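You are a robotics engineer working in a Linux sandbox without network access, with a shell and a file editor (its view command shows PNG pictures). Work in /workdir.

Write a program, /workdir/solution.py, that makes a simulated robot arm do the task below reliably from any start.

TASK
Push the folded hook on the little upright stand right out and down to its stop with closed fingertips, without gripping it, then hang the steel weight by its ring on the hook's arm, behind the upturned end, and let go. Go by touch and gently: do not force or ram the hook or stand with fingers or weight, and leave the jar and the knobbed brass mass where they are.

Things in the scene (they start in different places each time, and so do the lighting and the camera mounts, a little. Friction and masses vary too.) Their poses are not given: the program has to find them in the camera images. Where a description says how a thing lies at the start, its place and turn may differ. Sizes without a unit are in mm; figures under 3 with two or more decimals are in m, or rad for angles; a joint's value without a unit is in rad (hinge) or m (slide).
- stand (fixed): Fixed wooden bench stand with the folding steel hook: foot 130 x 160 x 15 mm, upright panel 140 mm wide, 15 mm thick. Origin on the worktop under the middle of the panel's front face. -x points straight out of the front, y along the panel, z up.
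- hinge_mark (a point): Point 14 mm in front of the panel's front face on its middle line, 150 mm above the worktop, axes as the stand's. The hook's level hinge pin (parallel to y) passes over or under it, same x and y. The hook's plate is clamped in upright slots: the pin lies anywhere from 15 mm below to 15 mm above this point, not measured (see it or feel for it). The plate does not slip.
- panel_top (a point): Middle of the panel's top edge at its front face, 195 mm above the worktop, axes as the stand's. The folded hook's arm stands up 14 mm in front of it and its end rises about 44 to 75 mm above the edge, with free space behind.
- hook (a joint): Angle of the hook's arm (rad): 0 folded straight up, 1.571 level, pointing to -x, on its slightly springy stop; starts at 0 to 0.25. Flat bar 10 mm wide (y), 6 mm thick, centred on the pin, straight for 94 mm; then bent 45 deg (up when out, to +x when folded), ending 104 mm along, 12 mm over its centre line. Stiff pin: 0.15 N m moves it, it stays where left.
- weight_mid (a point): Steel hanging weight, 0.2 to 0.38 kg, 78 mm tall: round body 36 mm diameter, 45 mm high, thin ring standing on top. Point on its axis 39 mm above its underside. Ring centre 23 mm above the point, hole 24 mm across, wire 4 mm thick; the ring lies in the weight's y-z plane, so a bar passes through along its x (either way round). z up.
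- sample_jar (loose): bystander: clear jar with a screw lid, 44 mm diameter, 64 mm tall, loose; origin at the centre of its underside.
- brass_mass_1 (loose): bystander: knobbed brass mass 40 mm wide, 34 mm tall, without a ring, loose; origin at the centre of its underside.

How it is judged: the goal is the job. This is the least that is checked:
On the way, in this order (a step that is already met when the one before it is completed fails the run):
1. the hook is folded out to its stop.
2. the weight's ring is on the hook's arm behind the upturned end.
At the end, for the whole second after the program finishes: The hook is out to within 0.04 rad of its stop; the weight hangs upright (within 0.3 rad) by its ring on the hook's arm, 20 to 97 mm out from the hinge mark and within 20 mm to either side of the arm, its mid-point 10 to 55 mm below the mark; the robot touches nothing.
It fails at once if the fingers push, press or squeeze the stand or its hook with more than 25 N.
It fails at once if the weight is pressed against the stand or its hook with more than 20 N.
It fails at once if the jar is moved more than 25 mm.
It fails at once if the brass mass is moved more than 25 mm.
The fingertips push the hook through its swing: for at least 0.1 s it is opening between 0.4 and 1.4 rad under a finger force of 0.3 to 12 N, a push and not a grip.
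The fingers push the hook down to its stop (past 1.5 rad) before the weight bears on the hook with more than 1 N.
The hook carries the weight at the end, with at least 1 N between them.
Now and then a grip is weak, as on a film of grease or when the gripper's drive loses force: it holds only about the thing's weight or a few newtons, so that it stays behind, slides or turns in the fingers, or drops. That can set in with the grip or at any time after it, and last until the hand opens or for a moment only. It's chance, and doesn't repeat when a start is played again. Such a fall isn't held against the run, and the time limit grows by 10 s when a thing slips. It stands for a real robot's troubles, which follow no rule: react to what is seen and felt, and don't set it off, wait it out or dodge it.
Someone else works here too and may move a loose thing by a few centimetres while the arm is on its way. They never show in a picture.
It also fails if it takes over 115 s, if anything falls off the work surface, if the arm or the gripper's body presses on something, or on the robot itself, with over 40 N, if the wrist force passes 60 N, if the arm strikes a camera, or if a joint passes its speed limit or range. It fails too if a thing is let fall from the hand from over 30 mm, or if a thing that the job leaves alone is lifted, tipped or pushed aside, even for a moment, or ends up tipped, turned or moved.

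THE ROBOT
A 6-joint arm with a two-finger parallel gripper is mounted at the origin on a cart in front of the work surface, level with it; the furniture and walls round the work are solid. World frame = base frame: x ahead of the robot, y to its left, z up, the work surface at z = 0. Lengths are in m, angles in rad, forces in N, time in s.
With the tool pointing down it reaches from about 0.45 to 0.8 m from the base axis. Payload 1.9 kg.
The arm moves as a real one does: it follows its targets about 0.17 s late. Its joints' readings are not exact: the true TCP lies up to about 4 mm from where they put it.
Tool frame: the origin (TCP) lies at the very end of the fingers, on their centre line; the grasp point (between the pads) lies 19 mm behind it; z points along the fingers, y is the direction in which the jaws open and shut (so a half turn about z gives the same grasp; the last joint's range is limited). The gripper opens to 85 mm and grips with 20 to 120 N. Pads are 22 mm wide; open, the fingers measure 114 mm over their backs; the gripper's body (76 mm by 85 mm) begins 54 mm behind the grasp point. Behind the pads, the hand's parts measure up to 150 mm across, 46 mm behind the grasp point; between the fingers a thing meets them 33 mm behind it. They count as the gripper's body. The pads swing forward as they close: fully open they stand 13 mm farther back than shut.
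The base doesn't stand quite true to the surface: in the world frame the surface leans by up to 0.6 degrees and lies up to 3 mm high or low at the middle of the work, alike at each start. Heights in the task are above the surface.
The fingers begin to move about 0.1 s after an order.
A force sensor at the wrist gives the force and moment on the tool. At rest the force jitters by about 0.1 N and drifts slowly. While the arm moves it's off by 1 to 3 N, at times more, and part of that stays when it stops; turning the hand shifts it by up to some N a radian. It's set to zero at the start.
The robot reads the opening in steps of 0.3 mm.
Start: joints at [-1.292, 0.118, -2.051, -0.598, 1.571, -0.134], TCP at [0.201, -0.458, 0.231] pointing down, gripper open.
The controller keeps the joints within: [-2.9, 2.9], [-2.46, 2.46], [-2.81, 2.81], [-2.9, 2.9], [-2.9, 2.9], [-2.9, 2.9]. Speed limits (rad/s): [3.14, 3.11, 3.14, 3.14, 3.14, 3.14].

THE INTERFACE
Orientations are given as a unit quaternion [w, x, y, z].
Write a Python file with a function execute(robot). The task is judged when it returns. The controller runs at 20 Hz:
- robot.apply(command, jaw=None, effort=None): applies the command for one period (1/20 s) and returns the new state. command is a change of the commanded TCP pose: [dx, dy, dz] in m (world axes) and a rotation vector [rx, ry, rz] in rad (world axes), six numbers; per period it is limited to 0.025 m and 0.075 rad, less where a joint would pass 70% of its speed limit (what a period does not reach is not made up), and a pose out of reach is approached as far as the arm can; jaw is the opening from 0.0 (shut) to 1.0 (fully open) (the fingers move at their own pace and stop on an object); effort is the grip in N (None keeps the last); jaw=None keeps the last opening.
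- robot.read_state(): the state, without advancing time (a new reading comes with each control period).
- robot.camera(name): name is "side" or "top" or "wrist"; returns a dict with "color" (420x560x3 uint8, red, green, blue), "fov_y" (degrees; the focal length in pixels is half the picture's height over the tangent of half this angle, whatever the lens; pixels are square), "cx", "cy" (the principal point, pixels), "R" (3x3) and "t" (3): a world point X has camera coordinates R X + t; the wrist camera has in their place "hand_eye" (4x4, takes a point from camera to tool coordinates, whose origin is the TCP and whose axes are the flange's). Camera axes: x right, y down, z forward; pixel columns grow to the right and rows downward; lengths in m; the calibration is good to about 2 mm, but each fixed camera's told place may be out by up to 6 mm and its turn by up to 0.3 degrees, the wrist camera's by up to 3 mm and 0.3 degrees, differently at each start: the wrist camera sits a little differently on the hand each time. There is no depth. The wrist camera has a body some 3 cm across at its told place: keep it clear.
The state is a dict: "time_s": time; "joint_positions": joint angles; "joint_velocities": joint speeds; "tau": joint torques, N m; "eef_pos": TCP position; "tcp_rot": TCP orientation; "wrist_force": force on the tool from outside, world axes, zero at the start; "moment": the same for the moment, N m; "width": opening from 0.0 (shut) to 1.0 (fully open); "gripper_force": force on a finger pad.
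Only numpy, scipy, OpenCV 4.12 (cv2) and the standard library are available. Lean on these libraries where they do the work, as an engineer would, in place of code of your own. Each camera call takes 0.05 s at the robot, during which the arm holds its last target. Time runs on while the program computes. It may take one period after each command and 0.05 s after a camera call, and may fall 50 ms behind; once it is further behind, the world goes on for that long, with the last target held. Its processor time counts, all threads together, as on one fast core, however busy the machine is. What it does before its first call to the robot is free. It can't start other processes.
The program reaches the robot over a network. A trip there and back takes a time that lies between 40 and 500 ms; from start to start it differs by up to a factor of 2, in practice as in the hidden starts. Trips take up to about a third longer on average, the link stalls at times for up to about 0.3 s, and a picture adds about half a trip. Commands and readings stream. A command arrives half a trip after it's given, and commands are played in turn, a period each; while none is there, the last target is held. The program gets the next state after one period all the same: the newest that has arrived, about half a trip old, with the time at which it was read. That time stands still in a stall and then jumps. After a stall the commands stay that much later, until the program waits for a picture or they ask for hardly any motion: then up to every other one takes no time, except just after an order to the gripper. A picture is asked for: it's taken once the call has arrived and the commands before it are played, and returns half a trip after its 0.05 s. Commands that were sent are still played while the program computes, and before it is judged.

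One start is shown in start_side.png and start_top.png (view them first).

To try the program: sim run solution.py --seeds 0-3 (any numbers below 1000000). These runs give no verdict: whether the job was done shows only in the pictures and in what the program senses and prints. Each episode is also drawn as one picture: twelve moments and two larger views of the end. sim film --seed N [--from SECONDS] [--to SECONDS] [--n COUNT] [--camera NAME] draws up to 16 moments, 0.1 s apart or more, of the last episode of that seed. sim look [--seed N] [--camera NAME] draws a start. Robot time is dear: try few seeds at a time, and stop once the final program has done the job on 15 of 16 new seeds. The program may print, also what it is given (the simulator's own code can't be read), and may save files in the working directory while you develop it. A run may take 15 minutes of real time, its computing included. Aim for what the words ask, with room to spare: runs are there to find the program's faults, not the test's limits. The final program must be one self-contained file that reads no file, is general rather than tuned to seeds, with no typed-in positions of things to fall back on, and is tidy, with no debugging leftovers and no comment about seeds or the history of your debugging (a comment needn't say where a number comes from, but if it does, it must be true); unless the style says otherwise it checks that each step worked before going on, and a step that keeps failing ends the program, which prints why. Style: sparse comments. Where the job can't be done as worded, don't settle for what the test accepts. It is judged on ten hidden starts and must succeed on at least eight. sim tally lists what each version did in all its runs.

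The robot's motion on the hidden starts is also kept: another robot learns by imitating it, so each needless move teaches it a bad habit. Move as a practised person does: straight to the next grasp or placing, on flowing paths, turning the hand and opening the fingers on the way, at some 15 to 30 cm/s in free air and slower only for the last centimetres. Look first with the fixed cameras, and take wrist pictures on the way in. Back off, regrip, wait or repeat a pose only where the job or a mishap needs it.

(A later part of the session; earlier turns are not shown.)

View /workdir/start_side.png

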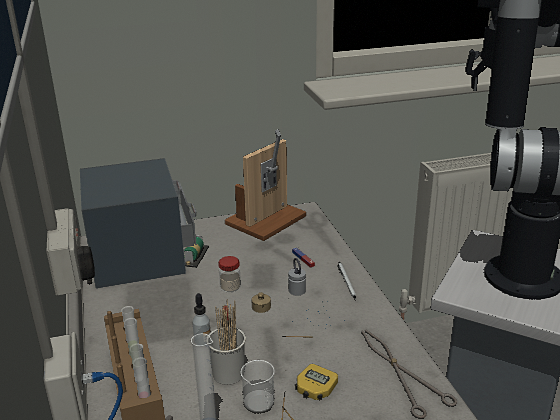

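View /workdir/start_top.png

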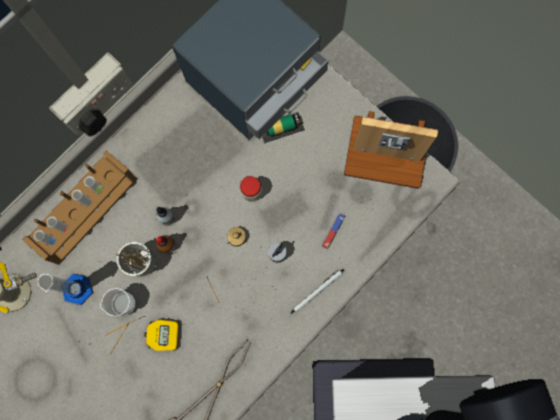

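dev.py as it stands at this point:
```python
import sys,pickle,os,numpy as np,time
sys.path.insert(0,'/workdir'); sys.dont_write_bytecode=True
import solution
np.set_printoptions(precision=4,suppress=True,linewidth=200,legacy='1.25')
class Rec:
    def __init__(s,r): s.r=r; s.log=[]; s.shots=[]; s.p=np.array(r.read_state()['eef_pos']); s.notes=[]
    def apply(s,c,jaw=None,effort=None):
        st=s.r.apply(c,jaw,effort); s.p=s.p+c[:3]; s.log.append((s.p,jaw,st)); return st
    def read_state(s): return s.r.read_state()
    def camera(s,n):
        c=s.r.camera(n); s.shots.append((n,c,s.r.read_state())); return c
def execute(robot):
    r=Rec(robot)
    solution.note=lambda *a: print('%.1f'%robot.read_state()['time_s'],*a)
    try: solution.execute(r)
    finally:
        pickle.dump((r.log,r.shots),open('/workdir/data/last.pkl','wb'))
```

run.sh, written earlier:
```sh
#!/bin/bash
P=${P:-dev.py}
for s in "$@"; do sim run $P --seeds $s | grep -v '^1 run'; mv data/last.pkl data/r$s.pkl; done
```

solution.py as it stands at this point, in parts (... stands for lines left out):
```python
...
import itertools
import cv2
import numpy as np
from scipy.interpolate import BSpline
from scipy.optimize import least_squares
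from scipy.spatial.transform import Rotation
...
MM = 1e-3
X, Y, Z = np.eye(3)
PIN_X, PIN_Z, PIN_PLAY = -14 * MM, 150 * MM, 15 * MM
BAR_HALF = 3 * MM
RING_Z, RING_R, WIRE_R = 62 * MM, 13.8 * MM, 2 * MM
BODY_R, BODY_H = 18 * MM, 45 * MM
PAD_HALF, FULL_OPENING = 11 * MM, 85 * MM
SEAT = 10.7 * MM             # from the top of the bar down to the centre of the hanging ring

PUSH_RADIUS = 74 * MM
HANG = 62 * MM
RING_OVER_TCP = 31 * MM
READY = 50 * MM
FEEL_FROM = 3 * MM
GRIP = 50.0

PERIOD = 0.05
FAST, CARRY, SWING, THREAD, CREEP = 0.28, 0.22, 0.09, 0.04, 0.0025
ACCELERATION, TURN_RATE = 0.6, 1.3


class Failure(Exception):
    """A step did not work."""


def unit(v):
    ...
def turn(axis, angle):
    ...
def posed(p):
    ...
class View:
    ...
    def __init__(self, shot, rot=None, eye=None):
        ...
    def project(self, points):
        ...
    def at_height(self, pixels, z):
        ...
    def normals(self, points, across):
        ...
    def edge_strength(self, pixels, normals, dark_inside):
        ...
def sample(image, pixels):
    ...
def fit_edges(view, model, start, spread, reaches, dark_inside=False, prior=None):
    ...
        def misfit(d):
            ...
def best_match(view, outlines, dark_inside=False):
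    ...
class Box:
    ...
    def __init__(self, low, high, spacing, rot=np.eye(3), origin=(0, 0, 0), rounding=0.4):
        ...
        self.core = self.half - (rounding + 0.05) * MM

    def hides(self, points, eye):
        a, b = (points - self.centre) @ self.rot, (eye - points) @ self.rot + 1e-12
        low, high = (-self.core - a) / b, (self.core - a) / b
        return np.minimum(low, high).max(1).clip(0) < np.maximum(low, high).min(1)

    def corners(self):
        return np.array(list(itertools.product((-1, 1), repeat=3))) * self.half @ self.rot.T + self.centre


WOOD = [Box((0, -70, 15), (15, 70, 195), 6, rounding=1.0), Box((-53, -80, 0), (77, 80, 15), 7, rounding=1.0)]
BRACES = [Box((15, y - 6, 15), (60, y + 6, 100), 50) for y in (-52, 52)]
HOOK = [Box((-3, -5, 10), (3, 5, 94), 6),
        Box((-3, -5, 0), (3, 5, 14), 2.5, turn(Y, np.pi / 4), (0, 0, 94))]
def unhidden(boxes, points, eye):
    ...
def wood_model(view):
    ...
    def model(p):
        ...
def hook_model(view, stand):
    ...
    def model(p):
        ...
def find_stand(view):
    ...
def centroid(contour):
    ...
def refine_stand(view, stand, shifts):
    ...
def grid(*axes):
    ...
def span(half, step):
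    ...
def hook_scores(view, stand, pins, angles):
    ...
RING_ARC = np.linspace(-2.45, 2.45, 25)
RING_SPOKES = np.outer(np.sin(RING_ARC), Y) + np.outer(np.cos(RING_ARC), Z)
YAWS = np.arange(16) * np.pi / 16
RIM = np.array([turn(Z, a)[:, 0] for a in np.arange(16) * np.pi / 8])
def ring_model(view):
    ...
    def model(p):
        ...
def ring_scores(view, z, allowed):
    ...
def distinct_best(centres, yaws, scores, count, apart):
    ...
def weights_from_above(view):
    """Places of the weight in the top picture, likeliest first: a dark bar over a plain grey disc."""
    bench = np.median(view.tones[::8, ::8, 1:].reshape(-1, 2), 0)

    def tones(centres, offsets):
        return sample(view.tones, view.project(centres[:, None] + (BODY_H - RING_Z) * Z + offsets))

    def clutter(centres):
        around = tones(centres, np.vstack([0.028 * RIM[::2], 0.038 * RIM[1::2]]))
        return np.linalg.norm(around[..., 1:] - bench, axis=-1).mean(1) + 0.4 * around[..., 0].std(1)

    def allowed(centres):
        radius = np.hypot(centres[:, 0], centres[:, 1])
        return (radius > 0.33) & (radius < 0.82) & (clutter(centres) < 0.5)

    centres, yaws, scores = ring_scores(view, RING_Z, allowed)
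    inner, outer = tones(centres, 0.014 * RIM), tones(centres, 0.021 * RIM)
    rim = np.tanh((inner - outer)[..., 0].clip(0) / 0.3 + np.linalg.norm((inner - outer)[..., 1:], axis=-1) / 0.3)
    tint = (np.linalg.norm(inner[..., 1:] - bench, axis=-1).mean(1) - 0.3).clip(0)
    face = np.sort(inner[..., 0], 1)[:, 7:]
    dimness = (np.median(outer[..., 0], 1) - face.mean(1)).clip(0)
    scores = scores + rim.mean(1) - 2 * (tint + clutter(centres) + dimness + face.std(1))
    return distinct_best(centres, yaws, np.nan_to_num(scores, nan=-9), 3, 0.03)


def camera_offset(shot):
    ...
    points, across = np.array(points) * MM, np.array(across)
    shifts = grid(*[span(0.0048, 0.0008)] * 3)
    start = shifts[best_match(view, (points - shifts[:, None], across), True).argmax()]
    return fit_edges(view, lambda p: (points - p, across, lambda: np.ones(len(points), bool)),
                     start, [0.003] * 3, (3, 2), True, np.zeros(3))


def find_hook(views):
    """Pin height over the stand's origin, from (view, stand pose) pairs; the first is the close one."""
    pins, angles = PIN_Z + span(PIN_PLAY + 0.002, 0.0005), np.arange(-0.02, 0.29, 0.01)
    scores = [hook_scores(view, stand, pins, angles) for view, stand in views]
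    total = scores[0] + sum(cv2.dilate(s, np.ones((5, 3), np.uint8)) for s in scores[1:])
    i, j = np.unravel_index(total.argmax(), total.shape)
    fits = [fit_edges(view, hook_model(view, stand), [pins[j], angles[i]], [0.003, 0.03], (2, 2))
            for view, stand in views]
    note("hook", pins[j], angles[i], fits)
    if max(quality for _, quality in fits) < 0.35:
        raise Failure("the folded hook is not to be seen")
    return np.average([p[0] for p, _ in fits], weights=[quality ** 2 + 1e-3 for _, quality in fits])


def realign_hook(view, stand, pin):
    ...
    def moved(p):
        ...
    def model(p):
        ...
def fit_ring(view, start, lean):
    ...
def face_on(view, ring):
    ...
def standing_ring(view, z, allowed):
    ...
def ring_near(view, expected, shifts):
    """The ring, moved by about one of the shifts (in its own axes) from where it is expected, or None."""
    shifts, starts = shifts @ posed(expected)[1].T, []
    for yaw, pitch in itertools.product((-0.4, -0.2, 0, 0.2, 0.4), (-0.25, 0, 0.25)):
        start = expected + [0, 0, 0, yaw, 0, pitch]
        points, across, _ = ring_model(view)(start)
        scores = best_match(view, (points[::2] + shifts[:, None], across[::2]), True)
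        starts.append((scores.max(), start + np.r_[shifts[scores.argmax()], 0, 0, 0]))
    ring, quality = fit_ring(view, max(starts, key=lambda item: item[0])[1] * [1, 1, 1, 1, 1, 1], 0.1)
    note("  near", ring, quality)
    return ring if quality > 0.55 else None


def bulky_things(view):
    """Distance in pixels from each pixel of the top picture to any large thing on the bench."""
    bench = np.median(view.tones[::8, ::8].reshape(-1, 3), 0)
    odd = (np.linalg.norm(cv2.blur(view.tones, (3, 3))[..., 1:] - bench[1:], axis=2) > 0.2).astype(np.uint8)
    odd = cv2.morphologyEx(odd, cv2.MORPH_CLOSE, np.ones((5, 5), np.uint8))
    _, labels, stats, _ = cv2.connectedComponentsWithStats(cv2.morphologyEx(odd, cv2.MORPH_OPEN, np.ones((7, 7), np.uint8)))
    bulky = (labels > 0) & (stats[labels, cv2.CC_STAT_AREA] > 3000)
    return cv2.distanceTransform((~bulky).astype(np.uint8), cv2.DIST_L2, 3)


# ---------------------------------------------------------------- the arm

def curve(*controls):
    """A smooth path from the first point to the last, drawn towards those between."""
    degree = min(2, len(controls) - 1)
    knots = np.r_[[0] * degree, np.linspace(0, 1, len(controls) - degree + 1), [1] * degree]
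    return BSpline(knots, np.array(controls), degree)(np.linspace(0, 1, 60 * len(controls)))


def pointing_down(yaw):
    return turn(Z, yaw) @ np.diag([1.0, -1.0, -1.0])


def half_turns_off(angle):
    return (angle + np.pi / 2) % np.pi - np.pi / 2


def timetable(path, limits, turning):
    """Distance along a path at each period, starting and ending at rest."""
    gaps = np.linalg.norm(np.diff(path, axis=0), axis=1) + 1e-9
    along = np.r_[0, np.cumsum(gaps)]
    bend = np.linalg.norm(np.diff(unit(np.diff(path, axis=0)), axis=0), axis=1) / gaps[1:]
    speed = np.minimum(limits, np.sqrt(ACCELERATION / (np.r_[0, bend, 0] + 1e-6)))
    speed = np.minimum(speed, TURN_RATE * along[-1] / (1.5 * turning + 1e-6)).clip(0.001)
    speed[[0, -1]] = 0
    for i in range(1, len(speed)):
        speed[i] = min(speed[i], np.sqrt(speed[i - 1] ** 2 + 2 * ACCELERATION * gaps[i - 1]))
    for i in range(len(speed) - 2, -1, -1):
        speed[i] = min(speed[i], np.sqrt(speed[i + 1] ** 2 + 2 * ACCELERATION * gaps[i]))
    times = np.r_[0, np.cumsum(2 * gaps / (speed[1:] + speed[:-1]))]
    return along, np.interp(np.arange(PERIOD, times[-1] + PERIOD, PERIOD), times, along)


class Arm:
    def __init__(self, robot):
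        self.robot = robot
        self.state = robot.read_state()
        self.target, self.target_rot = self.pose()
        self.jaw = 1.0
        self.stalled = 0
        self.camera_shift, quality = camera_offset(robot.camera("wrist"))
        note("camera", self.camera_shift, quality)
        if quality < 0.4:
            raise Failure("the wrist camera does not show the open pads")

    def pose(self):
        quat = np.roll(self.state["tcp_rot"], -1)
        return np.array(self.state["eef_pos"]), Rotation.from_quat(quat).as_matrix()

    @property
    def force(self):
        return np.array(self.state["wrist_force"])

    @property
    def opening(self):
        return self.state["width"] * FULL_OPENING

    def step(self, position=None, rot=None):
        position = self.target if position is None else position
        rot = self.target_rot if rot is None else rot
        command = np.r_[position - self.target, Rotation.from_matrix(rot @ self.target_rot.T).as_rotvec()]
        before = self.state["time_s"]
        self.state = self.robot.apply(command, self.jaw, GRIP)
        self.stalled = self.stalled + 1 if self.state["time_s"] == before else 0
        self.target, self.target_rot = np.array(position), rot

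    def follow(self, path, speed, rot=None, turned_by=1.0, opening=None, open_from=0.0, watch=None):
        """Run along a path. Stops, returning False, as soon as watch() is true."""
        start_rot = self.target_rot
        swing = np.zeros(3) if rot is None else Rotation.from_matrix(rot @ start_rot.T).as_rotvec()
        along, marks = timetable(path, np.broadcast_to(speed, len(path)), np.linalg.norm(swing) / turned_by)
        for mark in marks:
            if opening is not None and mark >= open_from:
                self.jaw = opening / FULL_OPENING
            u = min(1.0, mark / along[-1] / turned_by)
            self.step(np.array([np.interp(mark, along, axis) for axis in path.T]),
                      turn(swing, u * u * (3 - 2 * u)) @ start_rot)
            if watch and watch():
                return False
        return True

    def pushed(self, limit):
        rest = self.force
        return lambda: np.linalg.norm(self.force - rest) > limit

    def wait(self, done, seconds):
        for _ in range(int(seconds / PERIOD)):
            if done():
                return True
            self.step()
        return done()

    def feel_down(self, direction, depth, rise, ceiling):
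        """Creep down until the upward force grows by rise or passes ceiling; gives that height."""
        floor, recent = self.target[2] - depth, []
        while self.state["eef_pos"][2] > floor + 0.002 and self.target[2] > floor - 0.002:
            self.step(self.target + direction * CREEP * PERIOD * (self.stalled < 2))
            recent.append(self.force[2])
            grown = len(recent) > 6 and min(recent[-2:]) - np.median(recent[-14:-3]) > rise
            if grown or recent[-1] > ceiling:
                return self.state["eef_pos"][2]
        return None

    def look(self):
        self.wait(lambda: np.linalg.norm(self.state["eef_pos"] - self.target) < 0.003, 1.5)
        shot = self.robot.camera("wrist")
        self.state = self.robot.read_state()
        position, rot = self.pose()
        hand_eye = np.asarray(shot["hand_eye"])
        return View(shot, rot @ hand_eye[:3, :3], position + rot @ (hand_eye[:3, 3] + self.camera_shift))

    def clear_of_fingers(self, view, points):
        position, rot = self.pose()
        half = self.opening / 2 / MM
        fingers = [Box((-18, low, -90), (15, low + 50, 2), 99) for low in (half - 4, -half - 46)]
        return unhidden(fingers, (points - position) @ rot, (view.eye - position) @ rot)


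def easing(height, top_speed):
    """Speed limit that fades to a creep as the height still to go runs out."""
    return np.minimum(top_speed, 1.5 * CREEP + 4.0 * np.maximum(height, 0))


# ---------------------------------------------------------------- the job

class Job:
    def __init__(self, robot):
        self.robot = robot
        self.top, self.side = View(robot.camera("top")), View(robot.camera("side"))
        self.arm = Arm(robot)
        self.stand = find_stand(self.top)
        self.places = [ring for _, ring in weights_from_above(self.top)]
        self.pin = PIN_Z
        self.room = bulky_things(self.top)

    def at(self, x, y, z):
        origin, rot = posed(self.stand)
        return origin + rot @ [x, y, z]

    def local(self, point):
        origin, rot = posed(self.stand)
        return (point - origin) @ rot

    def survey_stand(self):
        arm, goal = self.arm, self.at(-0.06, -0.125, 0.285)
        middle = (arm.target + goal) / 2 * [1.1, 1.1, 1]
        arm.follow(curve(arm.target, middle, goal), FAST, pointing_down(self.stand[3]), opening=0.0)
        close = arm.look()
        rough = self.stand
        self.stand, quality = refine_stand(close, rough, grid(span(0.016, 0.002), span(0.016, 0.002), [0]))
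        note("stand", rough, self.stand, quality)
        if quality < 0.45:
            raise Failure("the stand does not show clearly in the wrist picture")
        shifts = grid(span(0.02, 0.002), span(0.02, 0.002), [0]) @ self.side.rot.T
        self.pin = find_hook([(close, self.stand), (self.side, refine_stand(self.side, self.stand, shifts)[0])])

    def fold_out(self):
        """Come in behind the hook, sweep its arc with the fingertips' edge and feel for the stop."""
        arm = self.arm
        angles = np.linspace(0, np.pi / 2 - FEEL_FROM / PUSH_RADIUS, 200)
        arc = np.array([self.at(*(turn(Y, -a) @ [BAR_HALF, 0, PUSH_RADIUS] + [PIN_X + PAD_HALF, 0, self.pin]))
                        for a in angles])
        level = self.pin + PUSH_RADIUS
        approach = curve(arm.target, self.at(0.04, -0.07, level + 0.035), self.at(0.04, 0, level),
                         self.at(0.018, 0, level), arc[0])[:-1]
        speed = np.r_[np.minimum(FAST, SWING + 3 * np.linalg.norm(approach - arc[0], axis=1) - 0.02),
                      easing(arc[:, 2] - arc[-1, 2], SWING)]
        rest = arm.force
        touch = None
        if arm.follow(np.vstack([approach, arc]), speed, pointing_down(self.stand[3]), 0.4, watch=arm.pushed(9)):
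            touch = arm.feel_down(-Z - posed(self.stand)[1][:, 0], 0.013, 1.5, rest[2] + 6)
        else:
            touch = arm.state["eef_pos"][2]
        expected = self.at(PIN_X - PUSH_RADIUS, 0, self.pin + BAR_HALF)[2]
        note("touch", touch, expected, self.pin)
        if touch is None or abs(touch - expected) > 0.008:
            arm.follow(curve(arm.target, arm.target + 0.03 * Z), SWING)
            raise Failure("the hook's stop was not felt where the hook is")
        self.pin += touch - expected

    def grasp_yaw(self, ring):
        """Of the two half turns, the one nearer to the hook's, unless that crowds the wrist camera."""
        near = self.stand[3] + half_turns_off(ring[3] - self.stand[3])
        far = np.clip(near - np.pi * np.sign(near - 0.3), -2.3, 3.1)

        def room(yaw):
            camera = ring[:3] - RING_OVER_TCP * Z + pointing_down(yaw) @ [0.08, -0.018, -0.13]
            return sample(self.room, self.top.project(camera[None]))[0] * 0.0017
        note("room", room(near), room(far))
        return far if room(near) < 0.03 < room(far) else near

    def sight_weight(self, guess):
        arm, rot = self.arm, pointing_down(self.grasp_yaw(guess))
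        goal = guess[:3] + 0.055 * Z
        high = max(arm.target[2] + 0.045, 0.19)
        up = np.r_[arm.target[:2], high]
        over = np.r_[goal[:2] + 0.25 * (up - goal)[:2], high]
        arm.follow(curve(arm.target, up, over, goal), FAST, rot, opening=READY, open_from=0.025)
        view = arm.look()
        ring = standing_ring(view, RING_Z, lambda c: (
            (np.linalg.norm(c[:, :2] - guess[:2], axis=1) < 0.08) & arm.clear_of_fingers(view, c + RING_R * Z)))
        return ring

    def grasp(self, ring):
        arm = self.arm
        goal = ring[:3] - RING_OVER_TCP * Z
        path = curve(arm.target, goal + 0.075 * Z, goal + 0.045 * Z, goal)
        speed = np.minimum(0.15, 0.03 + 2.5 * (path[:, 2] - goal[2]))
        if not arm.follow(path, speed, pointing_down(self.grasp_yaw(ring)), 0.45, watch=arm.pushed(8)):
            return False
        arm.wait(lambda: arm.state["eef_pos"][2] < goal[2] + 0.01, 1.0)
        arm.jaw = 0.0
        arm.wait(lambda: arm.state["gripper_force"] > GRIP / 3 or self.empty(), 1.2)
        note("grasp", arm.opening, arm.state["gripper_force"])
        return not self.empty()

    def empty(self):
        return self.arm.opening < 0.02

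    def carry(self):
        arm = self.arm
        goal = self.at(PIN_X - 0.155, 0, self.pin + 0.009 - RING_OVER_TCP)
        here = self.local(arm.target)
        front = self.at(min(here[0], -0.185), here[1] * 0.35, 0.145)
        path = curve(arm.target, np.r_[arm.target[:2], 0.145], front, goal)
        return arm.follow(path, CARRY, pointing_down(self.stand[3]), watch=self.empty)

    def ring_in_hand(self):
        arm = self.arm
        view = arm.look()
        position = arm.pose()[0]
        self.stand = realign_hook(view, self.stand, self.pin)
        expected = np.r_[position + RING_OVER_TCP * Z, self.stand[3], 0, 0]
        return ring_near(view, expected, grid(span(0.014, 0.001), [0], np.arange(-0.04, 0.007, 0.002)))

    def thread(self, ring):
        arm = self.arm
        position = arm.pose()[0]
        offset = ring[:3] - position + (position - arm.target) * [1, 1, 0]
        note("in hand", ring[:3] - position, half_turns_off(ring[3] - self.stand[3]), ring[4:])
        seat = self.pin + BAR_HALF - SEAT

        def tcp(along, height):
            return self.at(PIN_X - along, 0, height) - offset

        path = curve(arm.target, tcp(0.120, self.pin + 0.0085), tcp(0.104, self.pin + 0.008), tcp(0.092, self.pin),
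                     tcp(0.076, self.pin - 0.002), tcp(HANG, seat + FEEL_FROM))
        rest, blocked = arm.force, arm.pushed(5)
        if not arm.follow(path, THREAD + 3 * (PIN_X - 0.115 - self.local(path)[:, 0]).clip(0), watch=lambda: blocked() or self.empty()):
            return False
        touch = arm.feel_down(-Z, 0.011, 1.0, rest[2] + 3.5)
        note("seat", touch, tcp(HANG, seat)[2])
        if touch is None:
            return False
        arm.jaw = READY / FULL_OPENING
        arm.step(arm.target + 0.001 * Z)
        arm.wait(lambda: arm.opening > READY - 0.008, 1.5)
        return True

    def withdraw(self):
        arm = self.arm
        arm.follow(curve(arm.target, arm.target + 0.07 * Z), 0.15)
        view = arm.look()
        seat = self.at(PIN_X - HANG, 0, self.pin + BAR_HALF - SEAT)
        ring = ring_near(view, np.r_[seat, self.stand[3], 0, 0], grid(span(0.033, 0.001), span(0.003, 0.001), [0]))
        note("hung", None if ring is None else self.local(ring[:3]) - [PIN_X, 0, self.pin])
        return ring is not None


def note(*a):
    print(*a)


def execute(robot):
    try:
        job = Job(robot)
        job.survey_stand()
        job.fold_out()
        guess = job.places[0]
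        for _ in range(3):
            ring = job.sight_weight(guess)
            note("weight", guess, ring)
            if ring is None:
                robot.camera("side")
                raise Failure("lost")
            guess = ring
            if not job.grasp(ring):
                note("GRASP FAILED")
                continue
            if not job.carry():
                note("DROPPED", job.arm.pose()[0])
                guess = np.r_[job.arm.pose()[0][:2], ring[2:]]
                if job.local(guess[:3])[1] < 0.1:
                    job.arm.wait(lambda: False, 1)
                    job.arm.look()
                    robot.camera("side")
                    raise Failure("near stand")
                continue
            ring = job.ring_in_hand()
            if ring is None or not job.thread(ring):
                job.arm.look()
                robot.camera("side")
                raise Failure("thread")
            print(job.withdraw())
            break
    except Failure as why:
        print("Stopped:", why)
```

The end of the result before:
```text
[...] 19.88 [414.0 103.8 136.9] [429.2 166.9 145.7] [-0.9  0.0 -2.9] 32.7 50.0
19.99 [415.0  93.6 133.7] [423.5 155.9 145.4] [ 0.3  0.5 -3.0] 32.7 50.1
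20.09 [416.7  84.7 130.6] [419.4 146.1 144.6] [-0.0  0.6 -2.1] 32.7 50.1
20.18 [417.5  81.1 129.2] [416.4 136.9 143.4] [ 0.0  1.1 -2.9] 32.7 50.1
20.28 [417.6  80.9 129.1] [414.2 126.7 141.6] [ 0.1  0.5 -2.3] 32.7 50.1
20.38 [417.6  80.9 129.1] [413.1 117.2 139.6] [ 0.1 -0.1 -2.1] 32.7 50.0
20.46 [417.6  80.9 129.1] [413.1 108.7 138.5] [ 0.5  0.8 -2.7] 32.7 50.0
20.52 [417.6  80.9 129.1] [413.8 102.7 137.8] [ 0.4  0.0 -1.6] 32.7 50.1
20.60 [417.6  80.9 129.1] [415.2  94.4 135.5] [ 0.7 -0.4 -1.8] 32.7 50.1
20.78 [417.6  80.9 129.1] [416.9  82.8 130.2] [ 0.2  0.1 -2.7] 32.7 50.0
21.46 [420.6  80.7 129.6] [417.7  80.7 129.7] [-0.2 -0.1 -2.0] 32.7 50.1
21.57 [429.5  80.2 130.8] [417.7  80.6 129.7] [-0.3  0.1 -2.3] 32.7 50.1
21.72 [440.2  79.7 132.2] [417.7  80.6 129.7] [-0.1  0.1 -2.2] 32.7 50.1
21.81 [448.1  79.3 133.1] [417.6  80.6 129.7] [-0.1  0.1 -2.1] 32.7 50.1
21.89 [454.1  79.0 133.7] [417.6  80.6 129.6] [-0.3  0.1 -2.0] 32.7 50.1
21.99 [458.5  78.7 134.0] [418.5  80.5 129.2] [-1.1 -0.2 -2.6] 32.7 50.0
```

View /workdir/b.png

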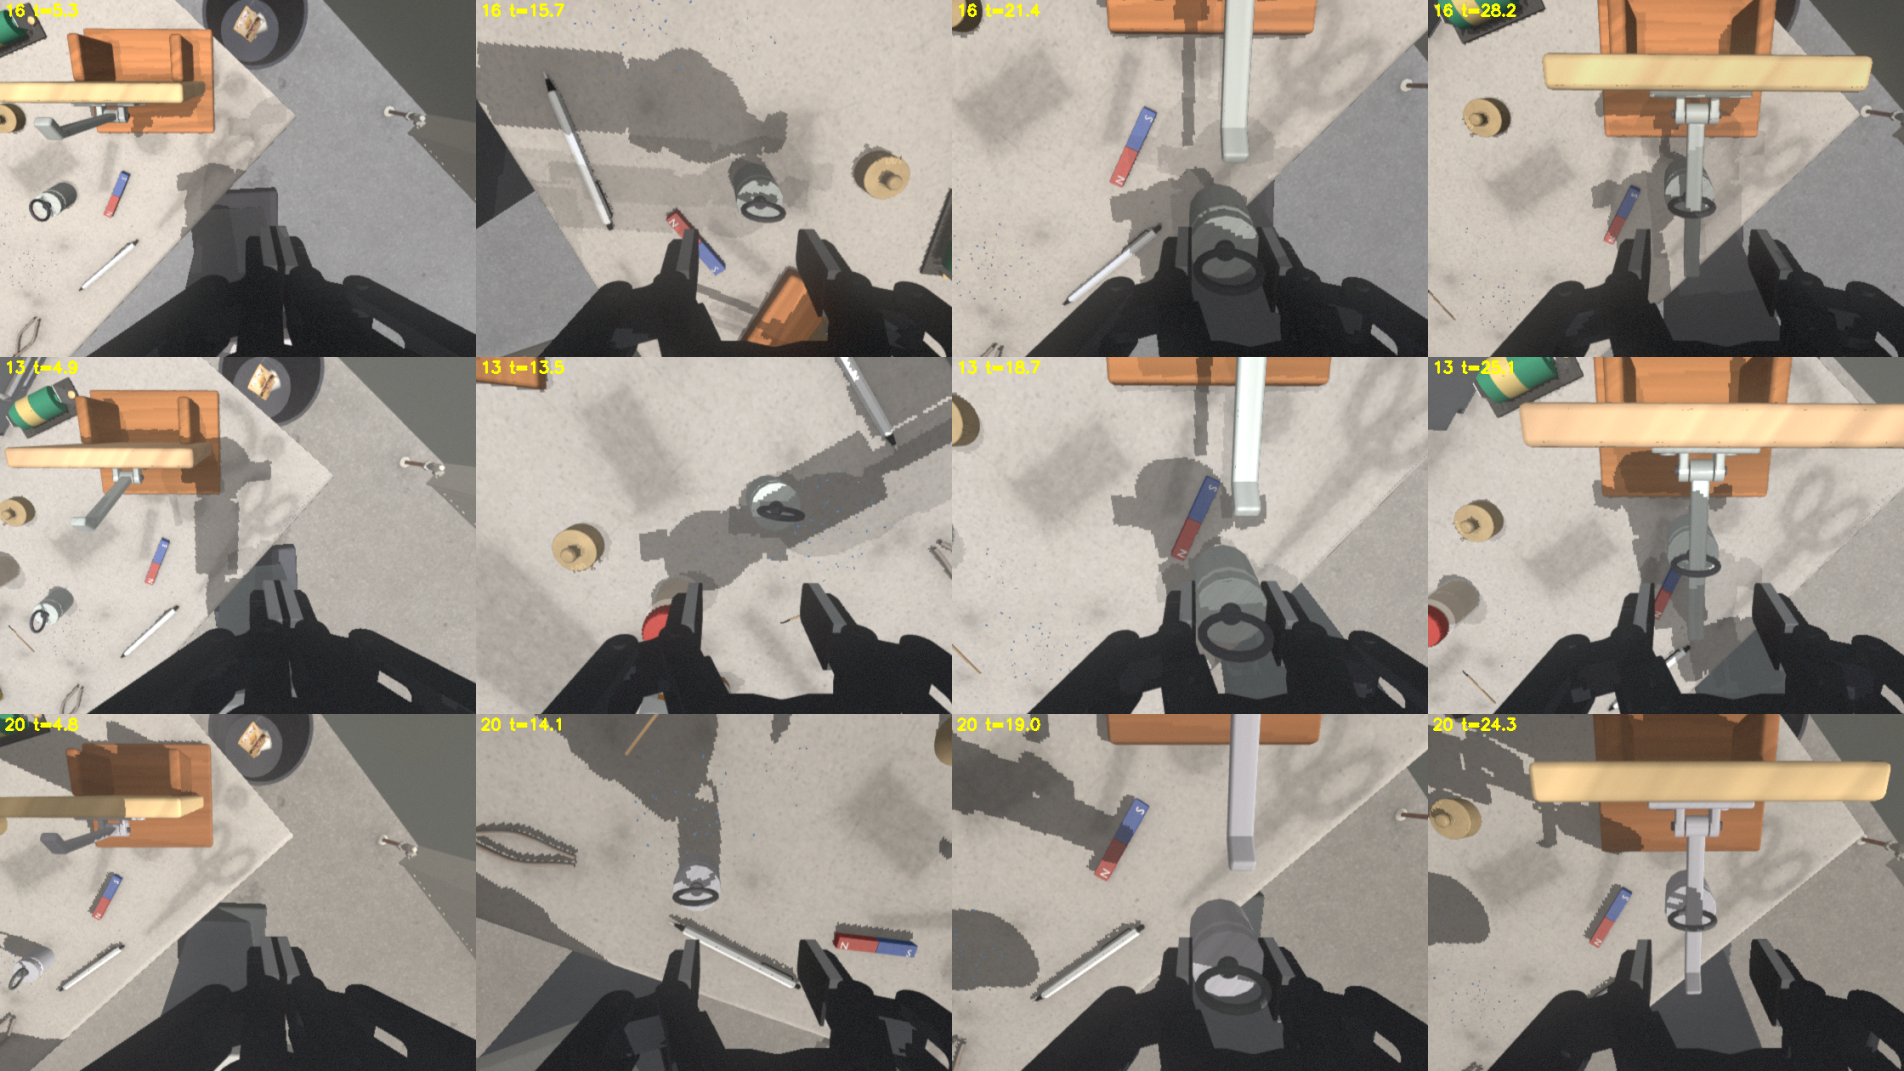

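```bash
cd /workdir; cp solution.py v_a.py; python3 - <<'E'
s=open('solution.py').read()
a=s.index('# ---------------------------------------------------------------- the arm')
head=s[:a]
head=head.replace('''RING_OVER_TCP = 31 * MM
READY = 50 * MM
FEEL_FROM = 3 * MM
GRIP = 50.0
''','''STAND_OFF = 155 * MM
RING_OVER_TCP = 31 * MM
READY = 50 * MM
PINCH = 22 * MM              # the jaws shut no further, so that if emptied they cannot close on the hook
FEEL_FROM = 2 * MM
GRIP = 40.0
''').replace("0.04, 0.0025\n","0.04, 0.002\n")
head=head.replace('''    def corners(self):''','''    def distance(self, points):
        return np.linalg.norm((np.abs((points - self.centre) @ self.rot) - self.half).clip(0), axis=-1)

    def corners(self):''')
head=head.replace("def find_hook(views):","def find_hook(views, widest):").replace("np.arange(-0.02, 0.29, 0.01)","np.arange(-0.02, widest, 0.01)")
head=head.replace('''def bulky_things(view):
    """Distance in pixels from each pixel of the top picture to any large thing on the bench."""''','''def room_map(view, stand):
    """Pixels from each place in the top picture to the nearest bulky thing other than the stand."""''')
head=head.replace('''    _, labels, stats, _ = cv2.connectedComponentsWithStats(cv2.morphologyEx(odd, cv2.MORPH_OPEN, np.ones((7, 7), np.uint8)))
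''','''    odd = cv2.morphologyEx(odd, cv2.MORPH_OPEN, np.ones((7, 7), np.uint8))
    origin, rot = posed(stand)
    outline = view.project(np.vstack([box.corners() for box in WOOD]) @ rot.T + origin)
    cv2.fillConvexPoly(odd, cv2.convexHull(outline.astype(np.int32)), 0)
    _, labels, stats, _ = cv2.connectedComponentsWithStats(odd)
''').replace("max(starts, key=lambda item: item[0])[1] * [1, 1, 1, 1, 1, 1]","max(starts, key=lambda item: item[0])[1]")
tail='''# ---------------------------------------------------------------- the arm

# Balls that cover the hand, in tool coordinates: x, y, z, radius. The first is the wrist camera.
HAND = MM * np.array([(80, -18, -142, 18), (0, 0, -95, 42), (0, 0, -135, 42), (0, 0, -175, 44), (0, 0, -220, 46),
                      (0, 44, -62, 20), (0, -44, -62, 20), (0, 30, -22, 14), (0, -30, -22, 14)])


def curve(*controls):
    """A smooth path from the first point to the last, drawn towards those between."""
    degree = min(2, len(controls) - 1)
    knots = np.r_[[0] * degree, np.linspace(0, 1, len(controls) - degree + 1), [1] * degree]
    return BSpline(knots, np.array(controls), degree)(np.linspace(0, 1, 60 * len(controls)))


def hand_rot(yaw, tilt):
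    """Fingers down, the camera's side towards yaw, and that side raised by tilt."""
    return turn(Z, yaw) @ turn(Y, -tilt) @ np.diag([1.0, -1.0, -1.0])


def half_turns_off(angle):
    return (angle + np.pi / 2) % np.pi - np.pi / 2


def timetable(path, limits, turning):
    """Distance along a path at its points and at each period, starting and ending at rest."""
    gaps = np.linalg.norm(np.diff(path, axis=0), axis=1) + 1e-9
    along = np.r_[0, np.cumsum(gaps)]
    bend = np.linalg.norm(np.diff(unit(np.diff(path, axis=0)), axis=0), axis=1) / gaps[1:]
    speed = np.minimum(limits, np.sqrt(ACCELERATION / (np.r_[0, bend, 0] + 1e-6)))
    speed = np.minimum(speed, TURN_RATE * along[-1] / (1.5 * turning + 1e-6)).clip(0.001)
    speed[[0, -1]] = 0
    for i in range(1, len(speed)):
        speed[i] = min(speed[i], np.sqrt(speed[i - 1] ** 2 + 2 * ACCELERATION * gaps[i - 1]))
    for i in range(len(speed) - 2, -1, -1):
        speed[i] = min(speed[i], np.sqrt(speed[i + 1] ** 2 + 2 * ACCELERATION * gaps[i]))
    times = np.r_[0, np.cumsum(2 * gaps / (speed[1:] + speed[:-1]))]
    return along, np.interp(np.arange(PERIOD, times[-1] + PERIOD, PERIOD), times, along)


class Arm:
    def __init__(self, robot):
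        self.robot = robot
        self.state = robot.read_state()
        self.target, self.target_rot = self.pose()
        self.attitude = np.array([np.arctan2(self.target_rot[1, 0], self.target_rot[0, 0]), 0.0])
        self.jaw = FULL_OPENING
        self.stalled = 0
        self.camera_shift, quality = camera_offset(robot.camera("wrist"))
        if quality < 0.4:
            raise Failure("the wrist camera does not show the open pads")

    def pose(self):
        quat = np.roll(self.state["tcp_rot"], -1)
        return np.array(self.state["eef_pos"]), Rotation.from_quat(quat).as_matrix()

    @property
    def force(self):
        return np.array(self.state["wrist_force"])

    @property
    def opening(self):
        return self.state["width"] * FULL_OPENING

    def empty(self):
        return self.opening < PINCH + 3 * MM

    def step(self, shift=(0, 0, 0)):
        rot = hand_rot(*self.attitude)
        command = np.r_[shift, Rotation.from_matrix(rot @ self.target_rot.T).as_rotvec()]
        before = self.state["time_s"]
        self.state = self.robot.apply(command, self.jaw / FULL_OPENING, GRIP)
        self.stalled = self.stalled + 1 if self.state["time_s"] == before else 0
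        self.target, self.target_rot = self.target + shift, rot

    def follow(self, path, speed, attitude=None, turning=(0.0, 1.0), jaw=None, jaw_from=0.0, watch=None):
        """Run along a path, turning over the given share of it. Gives up as soon as watch() is true."""
        start = self.attitude
        change = np.zeros(2) if attitude is None else attitude - start
        along, marks = timetable(path, np.broadcast_to(speed, len(path)),
                                 np.linalg.norm(change) / (turning[1] - turning[0]))
        for mark in marks:
            if jaw is not None and mark >= jaw_from:
                self.jaw = jaw
            u = np.interp(mark / along[-1], turning, (0, 1))
            self.attitude = start + u * u * (3 - 2 * u) * change
            self.step([np.interp(mark, along, axis) for axis in path.T] - self.target)
            if watch and watch():
                return False
        return True

    def pushed(self, limit):
        rest = self.force
        return lambda: np.linalg.norm(self.force - rest) > limit

    def wait(self, done, seconds):
        for _ in range(int(seconds / PERIOD)):
            if done():
                return True
            self.step()
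        return done()

    def let_go(self):
        self.jaw = READY
        self.step(MM * Z)
        if not self.wait(lambda: self.opening > READY - 8 * MM, 2.0):
            raise Failure("the fingers do not open")

    def feel_down(self, direction, depth, rise, ceiling):
        """Creep down until the upward force grows by rise or passes ceiling. Gives that height, or None."""
        floor, recent = self.target[2] - depth, []
        while self.target[2] > floor:
            self.step(direction * CREEP * PERIOD * (self.stalled < 2))
            recent.append(self.force[2])
            grown = len(recent) > 6 and min(recent[-2:]) - np.median(recent[-14:-3]) > rise
            if grown or recent[-1] > ceiling:
                return self.state["eef_pos"][2]
        return None

    def look(self):
        self.wait(lambda: np.linalg.norm(self.state["eef_pos"] - self.target) < 3 * MM, 1.5)
        shot = self.robot.camera("wrist")
        self.state = self.robot.read_state()
        position, rot = self.pose()
        if np.linalg.norm(position - self.target) > 10 * MM:
            raise Failure("the arm does not get to where it is sent")
        hand_eye = np.asarray(shot["hand_eye"])
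        return View(shot, rot @ hand_eye[:3, :3], position + rot @ (hand_eye[:3, 3] + self.camera_shift))

    def clear_of_fingers(self, view, points):
        position, rot = self.pose()
        half = self.opening / 2 / MM
        fingers = [Box((-18, low, -90), (15, low + 50, 2), 99) for low in (half - 4, -half - 46)]
        return unhidden(fingers, (points - position) @ rot, (view.eye - position) @ rot)


# ---------------------------------------------------------------- the job

class Job:
    def __init__(self, robot):
        self.robot = robot
        self.top, self.side = View(robot.camera("top")), View(robot.camera("side"))
        self.arm = Arm(robot)
        self.stand = find_stand(self.top)
        self.room = room_map(self.top, self.stand)
        self.places = weights_from_above(self.top)
        self.pin = PIN_Z
        if not self.places:
            raise Failure("the weight is not to be seen")

    def at(self, x, y, z):
        origin, rot = posed(self.stand)
        return origin + rot @ [x, y, z]

    def local(self, points):
        origin, rot = posed(self.stand)
        return (points - origin) @ rot

    def run(self):
        if not (self.fold_out(0.29) or self.fold_out(1.6)):
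            raise Failure("the hook's stop was not felt")
        guess = self.places[0]
        for _ in range(4):
            ring = self.sight_weight(guess)
            if ring is None:
                ring = self.search_bench()
            if self.grasp(ring) and self.carry() and self.hang():
                return
            if self.arm.jaw < READY and self.withdraw():
                return
            print("The weight is not in the hand; looking for it again.")
            guess = np.r_[self.lost_at[:2], RING_Z, self.arm.attitude[0], 0, 0]
        raise Failure("the weight keeps being lost")

    def go_beside_stand(self, jaw):
        arm, goal = self.arm, self.at(-0.06, -0.125, 0.285)
        if np.linalg.norm(arm.target - goal) > 0.3 and arm.target[2] > 0.2:
            path = curve(arm.target, (arm.target + goal) / 2 * [1.1, 1.1, 1], goal)
        else:
            path = curve(arm.target, np.r_[arm.target[:2], 0.3], goal + 0.015 * Z, goal)
        arm.follow(path, FAST, [self.stand[3], 0], jaw=jaw)

    def survey_stand(self, widest):
        self.go_beside_stand(0.0)
        close = self.arm.look()
        shifts = grid(span(0.016, 0.002), span(0.016, 0.002), [0])
        self.stand, quality = refine_stand(close, self.stand, shifts)
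        if quality < 0.45:
            raise Failure("the stand does not show clearly in the wrist picture")
        side = self.side or View(self.robot.camera("side"))
        shifts = grid(span(0.02, 0.002), span(0.02, 0.002), [0]) @ side.rot.T
        self.pin = find_hook([(close, self.stand), (side, refine_stand(side, self.stand, shifts)[0])], widest)
        self.side = None

    def fold_out(self, widest):
        """Come in behind the hook, sweep its arc with the fingertips' edge and feel for the stop."""
        self.survey_stand(widest)
        arm, level = self.arm, self.pin + PUSH_RADIUS
        arc = np.array([self.at(*(turn(Y, -a) @ [BAR_HALF, 0, PUSH_RADIUS] + [PIN_X + PAD_HALF, 0, self.pin]))
                        for a in np.linspace(0, np.pi / 2 - FEEL_FROM / PUSH_RADIUS, 200)])
        approach = curve(arm.target, self.at(0.04, -0.07, level + 0.035), self.at(0.04, 0, level),
                         self.at(0.018, 0, level), arc[0])[:-1]
        speed = np.r_[np.minimum(FAST, SWING + 3 * np.linalg.norm(approach - arc[0], axis=1) - 0.02),
                      np.minimum(SWING, 1.5 * CREEP + 4 * (arc[:, 2] - arc[-1, 2]))]
        rest = arm.force
        if arm.follow(np.vstack([approach, arc]), speed, [self.stand[3], 0], (0, 0.4), watch=arm.pushed(9)):
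            # Stroking outwards keeps friction from stiffening the contact.
            touch = arm.feel_down(-Z - posed(self.stand)[1][:, 0], 0.011, 1.5, rest[2] + 6)
        else:
            touch = arm.state["eef_pos"][2]
        expected = self.at(PIN_X - PUSH_RADIUS, 0, self.pin + BAR_HALF)[2]
        note("touch", touch, expected, self.pin)
        if touch is None or abs(touch - expected) > 0.008:
            print("The hook's stop was not felt where it was seen.")
            return False
        self.pin += touch - expected
        return True

    def plan_grasp(self, ring):
        """TCP and attitude that turn the hand least while keeping it clear, and the clearance it lacks."""
        near = self.stand[3] + half_turns_off(ring[3] - self.stand[3])
        bearing = np.arctan2(ring[1], ring[0]) - 0.14
        hook = Box((-121, -6, self.pin / MM - 4), (0, 6, self.pin / MM + 13), 99)
        plans = []
        for half_turn, skew, tilt in itertools.product((0, np.pi, -np.pi), (0, 0.15, -0.15, 0.3, -0.3), (0, 0.26)):
            yaw = near + half_turn + skew
            if abs(yaw - bearing) > 2.75:
                continue
            rot = hand_rot(yaw, tilt)
            tcp = ring[:3] + (BODY_H - RING_Z - 0.007) * Z + (RING_OVER_TCP + BODY_H - RING_Z - 0.007) * rot[:, 2]
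            balls = tcp + HAND[:, :3] @ rot.T - np.arange(0, 0.09, 0.02)[:, None, None] * rot[:, 2]
            gaps = [(box.distance(self.local(balls)) - HAND[:, 3]).min() for box in (WOOD[0], hook)]
            camera = balls[0, :1]
            pixel = np.linalg.norm(camera - self.top.eye) / self.top.focal
            gaps.append(np.nan_to_num(sample(self.room, self.top.project(camera))[0]) * pixel - HAND[0, 3])
            lack = max(0.0, 0.012 - min(gaps))
            plans.append((500 * lack + abs(half_turn) / 2 + 3 * abs(skew) + 8 * tilt, tcp, [yaw, tilt], lack))
        return min(plans, key=lambda plan: plan[0])[1:]

    def sight_weight(self, guess):
        """Move over the weight, ready to grasp it, and look where it is now."""
        arm = self.arm
        for _ in range(2):
            tcp, attitude, _ = self.plan_grasp(guess)
            goal = tcp - 0.086 * hand_rot(*attitude)[:, 2]
            x, y, _ = self.local(goal)
            if x > -0.19 and abs(y) < 0.085:
                goal = goal - max(0.0, self.pin + 0.03 - goal[2]) * hand_rot(*attitude)[:, 2]
            controls = [arm.target, goal]
            if np.linalg.norm((goal - arm.target)[:2]) > 0.07 or arm.target[2] < goal[2] - 0.03:
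                up = np.r_[arm.target[:2], max(self.pin + 0.048, 0.19, arm.target[2])]
                controls[1:1] = [up, np.r_[goal[:2] + 0.25 * (up - goal)[:2], max(0.19, up[2] - 0.02)]]
            arm.follow(curve(*controls), FAST, attitude, jaw=READY, jaw_from=0.025)
            view = arm.look()
            ring = standing_ring(view, RING_Z, lambda c: (
                (np.linalg.norm(c[:, :2] - guess[:2], axis=1) < 0.08) & arm.clear_of_fingers(view, c + RING_R * Z)))
            note("weight", guess, ring, attitude)
            if ring is None:
                return None
            if face_on(view, ring) and abs(self.plan_grasp(ring)[1][0] - attitude[0]) < 0.7:
                return ring
            guess = ring
        return ring if face_on(view, ring) else None

    def search_bench(self):
        print("The weight is not where it was expected; looking from above.")
        self.go_beside_stand(READY)
        for place in weights_from_above(View(self.robot.camera("top")))[:2]:
            ring = self.sight_weight(place)
            if ring is not None:
                return ring
        raise Failure("no upright weight is to be seen on the bench")

    def grasp(self, ring):
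        arm, self.lost_at = self.arm, ring
        tcp, attitude, lack = self.plan_grasp(ring)
        if lack > 0.01:
            raise Failure("there is no room for the hand where the weight stands")
        back = -hand_rot(*attitude)[:, 2]
        path = curve(arm.target, tcp + 0.075 * back, tcp + 0.045 * back, tcp)
        speed = np.minimum(0.15, 0.03 + 2.5 * (path[:, 2] - tcp[2]))
        bumped = arm.pushed(8)
        if arm.follow(path, speed, attitude, (0, 0.45), watch=bumped):
            arm.wait(lambda: arm.state["eef_pos"][2] < tcp[2] + 0.01 or bumped(), 1.0)
        if bumped():
            return False
        arm.jaw = PINCH
        arm.wait(lambda: arm.state["gripper_force"] > GRIP / 3 or arm.empty(), 1.2)
        note("grasp", arm.opening, arm.state["gripper_force"])
        self.skew = half_turns_off(attitude[0] - ring[3])
        return not arm.empty()

    def holding(self):
        if not self.arm.empty():
            self.lost_at = self.arm.pose()[0]
        return not self.arm.empty()

    def carry(self):
        arm = self.arm
        goal = self.at(PIN_X - STAND_OFF, 0, self.pin + 0.009 - RING_OVER_TCP)
        x, y, _ = self.local(arm.target)
        if abs(y) > 0.1:
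            between = [np.r_[arm.target[:2], 0.145], self.at(min(x, -0.185), np.sign(y) * max(0.35 * abs(y), 0.07), 0.145)]
        else:
            between = [arm.target + 0.03 * Z, self.at(min(x, -0.18), y, 0.11)]
        return arm.follow(curve(arm.target, *between, goal), CARRY, [self.stand[3] + self.skew, arm.attitude[1]],
                          (0.15, 1), watch=lambda: not self.holding())

    def hang(self):
        arm = self.arm
        for _ in range(3):
            view = arm.look()
            if not self.holding():
                return False
            self.stand = realign_hook(view, self.stand, self.pin)
            expected = np.r_[arm.pose()[0] + RING_OVER_TCP * Z, self.stand[3], 0, 0]
            ring = ring_near(view, expected, grid(span(0.016, 0.001), [0], np.arange(-0.04, 0.007, 0.002)))
            if ring is None:
                continue
            path = self.threading_path(ring)
            if self.thread(path):
                arm.let_go()
                return self.withdraw()
            if not self.holding():
                return False
            print("The ring did not go on; backing off.")
            reached = np.linalg.norm(path - arm.target, axis=1).argmin()
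            arm.follow(np.vstack([arm.target, path[max(reached - 1, 1)::-1]]), THREAD)
        raise Failure("the ring does not go on to the hook")

    def threading_path(self, ring):
        """The TCP's way that takes the ring over the upturned end to just above its seat."""
        arm = self.arm
        position = arm.pose()[0]
        offset = ring[:3] - np.r_[arm.target[:2], position[2]]
        note("in hand", ring[:3] - position, half_turns_off(ring[3] - self.stand[3]), ring[4:])
        way = [(0.120, 0.0095), (0.104, 0.008), (0.092, 0.0), (0.076, -0.002), (HANG, BAR_HALF - SEAT + FEEL_FROM)]
        return curve(arm.target, *[self.at(PIN_X - along, 0, self.pin + over) - offset for along, over in way])

    def thread(self, path):
        arm = self.arm
        speed = THREAD + 3 * (PIN_X - 0.115 - self.local(path)[:, 0]).clip(0)
        speed = np.minimum(speed, 0.01 + 5 * np.linalg.norm(path - path[-1], axis=1))
        rest, blocked = arm.force, arm.pushed(5)
        if not arm.follow(path, speed, watch=lambda: blocked() or not self.holding()):
            return False
        touch = arm.feel_down(-Z, 0.01, 1.0, rest[2] + 3.5)
        note("seat", touch, path[-1, 2] - FEEL_FROM)
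        return touch is not None and self.holding()

    def withdraw(self):
        """Lift the open hand off the hook and see whether the weight hangs on it."""
        arm = self.arm
        x, y, z = self.local(arm.target)
        if x < PIN_X - 0.118 or abs(y) > 0.02 or z < 0.07:
            arm.jaw = READY
            return False
        if arm.jaw < READY:
            arm.let_go()
        arm.follow(curve(arm.target, self.at(x, y, self.pin + 0.03)), 0.15)
        seat = np.r_[self.at(PIN_X - HANG, 0, self.pin + BAR_HALF - SEAT), self.stand[3], 0, 0]
        ring = ring_near(arm.look(), seat, grid(span(0.033, 0.001), span(0.003, 0.001), [0]))
        note("hung", None if ring is None else self.local(ring[:3]) - [PIN_X, 0, self.pin])
        return ring is not None


def note(*a):
    print(*a)


def execute(robot):
    try:
        Job(robot).run()
        print("The weight hangs on the hook.")
    except Failure as why:
        print("Stopped:", why)
'''
head=head.replace('''    return distinct_best(centres, yaws, np.nan_to_num(scores, nan=-9), 3, 0.03)''','''    found = distinct_best(centres, yaws, np.nan_to_num(scores, nan=-9), 3, 0.03)
    return [ring for score, ring in found if score > 0.7]''')
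open('solution.py','w').write(head+tail)
E
cat > drop.py <<'E'
# development only: loosens the jaws for a moment some time after the grip, to see how the program copes
import sys; sys.path.insert(0,'/workdir'); sys.dont_write_bytecode=True
import dev
DELAY=float(open('/workdir/delay').read())
class Rec(dev.Rec):
    t0=None; n=0
    def apply(s,c,jaw=None,effort=None):
        st=s.r.read_state()
        if s.t0 is None and st['gripper_force']>20 and st['width']>.3: s.t0=st['time_s']
        if s.t0 is not None and st['time_s']>s.t0+DELAY and s.n<(14 if DELAY<.1 else 8): s.n+=1; jaw=.45
        return super().apply(c,jaw,effort)
dev.Rec=Rec
execute=dev.execute
E
./run.sh 7 24 | grep -v drawn; echo 1.2 > delay; P=drop.py ./run.sh 25
```

```text
seed 7: ran (26.95 s, 0.38 s of it while the program computed)
  peaks (forces smoothed over 0.04 s; joint_speed as a share of its limit): {'wrist_N': 9.82, 'joint_speed': 0.47}
  printed:
    5.3 hook 0.1405 0.22 [(array([0.1399, 0.2159]), 0.7381424903869629), (array([0.1422, 0.2173]), 0.7495298385620117)]
    11.2 touch 0.14435935027802557 0.14504072555729738 0.14109373484097112
    13.8   ring 0.94 [ 0.4654  0.2014  0.0587  2.1172  0.0001 -0.0075] 1.0 True
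    13.8 weight [0.4712 0.2027 0.062  2.1598 0.     0.    ] [ 0.4654  0.2014  0.0587  2.1172  0.0001 -0.0075] [-0.9817477042468103, 0]
    15.8 grasp 0.03376112412177986 40.97426670603454
    18.5 realign [ 0.0019 -0.0008] 0.7946400046348572
    18.6   near [ 0.4081  0.1107  0.1518 -0.1383 -0.0281  0.002 ] 0.8908560872077942
    18.6 in hand [ 0.001  -0.      0.0314] -0.012236183770192088 [-0.0281  0.002 ]
    23.0 seat 0.10177322364614919 0.10213464808504925
    25.4   near [ 0.5014  0.0987  0.1323 -0.1405  0.0129 -0.0006] 1.0
    25.4 hung [-0.0618  0.0005 -0.009 ]
    The weight hangs on the hook.
seed 24: ran (27.63 s, 0.28 s of it while the program computed)
  peaks (forces smoothed over 0.04 s; joint_speed as a share of its limit): {'wrist_N': 10.0, 'joint_speed': 0.51}; upsets: ['weight was moved 35 mm at 12.3 s']
  printed:
    5.4 hook 0.14900000000000002 0.15000000000000002 [(array([0.1488, 0.1493]), 0.8439391255378723), (array([0.1475, 0.1249]), 0.8304761052131653)]
    11.2 touch 0.15200203276324667 0.15246729080567148 0.14815256428595536
    14.0   ring 0.84 [ 0.5207  0.2766  0.0607  2.4383  0.     -0.0024] 1.0 True
    14.0 weight [0.5467 0.3006 0.062  2.3562 0.     0.    ] [ 0.5207  0.2766  0.0607  2.4383  0.     -0.0024] [-0.7853981633974481, 0]
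    16.2 grasp 0.03349736533957846 40.867436429543886
    19.3 realign [ 0.001  -0.0007] 0.7617455720901489
    19.3   near [ 0.4084  0.0651  0.1588  0.0281 -0.0002  0.0098] 0.8976814150810242
    19.3 in hand [0.0001 0.0001 0.0309] 0.0019363774196075045 [-0.0002  0.0098]
    23.4 seat 0.11099757018036135 0.1103617271882355
    26.1   near [ 0.5032  0.0673  0.1415  0.0233  0.0137 -0.0019] 1.0
    26.1 hung [-0.0612  0.0003 -0.0075]
    The weight hangs on the hook.
seed 25: ran (35.27 s, 0.59 s of it while the program computed)
  peaks (forces smoothed over 0.04 s; joint_speed as a share of its limit): {'wrist_N': 10.3, 'joint_speed': 0.41}
  printed:
    4.8 hook 0.133 0.06999999999999999 [(array([0.1316, 0.0673]), 0.7477682828903198), (array([0.1341, 0.0614]), 0.6626996994018555)]
    12.0 touch 0.13500595597991827 0.1379261389901463 0.13269426421230313
    16.8   ring 0.92 [ 0.547   0.2958  0.0598 -0.0419 -0.0001  0.0086] 1.0 True
    16.8 weight [0.5431 0.2955 0.062  0.     0.     0.    ] [ 0.547   0.2958  0.0598 -0.0419 -0.0001  0.0086] [2.991592653589793, 0]
    21.3   ring 0.82 [ 0.5461  0.2968  0.0602 -0.0548 -0.0001  0.0015] 1.0 True
    21.3 weight [ 0.547   0.2958  0.0598 -0.0419 -0.0001  0.0086] [ 0.5461  0.2968  0.0602 -0.0548 -0.0001  0.0015] [-0.3418889030551493, 0]
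    23.1 grasp 0.03376112412177986 39.49043229193194
    The weight is not in the hand; looking for it again.
    28.5   ring 0.73 [ 0.4436  0.1378  0.0599  1.0621 -0.0001  0.0103] 0.5 False
    28.5   ring 0.72 [ 0.4599  0.1282  0.0609  0.9827 -0.0001 -0.0129] 0.59 False
    28.5   ring 0.66 [0.4492 0.1347 0.0598 0.9995 0.0002 0.0089] 0.4 False
    28.5   ring 0.59 [ 0.433   0.1442  0.0622  0.9477  0.0001 -0.0188] 0.44 False
    28.6 weight [ 0.4062  0.1074  0.062  -0.3487  0.      0.    ] [ 0.4599  0.1282  0.0609  0.9827 -0.0001 -0.0129] [-0.3487277869765793, 0]
    31.1   ring 0.24 [ 0.4368  0.1691  0.063   0.9263 -0.      0.0064] 0.25 True
    31.1   ring 0.23 [ 0.4688  0.1508  0.0633  1.3244 -0.0001 -0.0035] 0.28 True
    31.2   ring 0.22 [ 0.4477  0.1632  0.0631  1.319  -0.     -0.0035] 0.19 True
    31.2   ring 0.21 [ 0.5124  0.1076  0.0606 -0.084  -0.0012 -0.0171] 0.47 False
    31.2 weight [ 0.4599  0.1282  0.0609  0.9827 -0.0001 -0.0129] None [0.9827064166005666, 0]
    The weight is not where it was expected; looking from above.
    Stopped: no upright weight is to be seen on the bench
seed 25 drawn, picture: /workdir/pics/film_57_25.png
```

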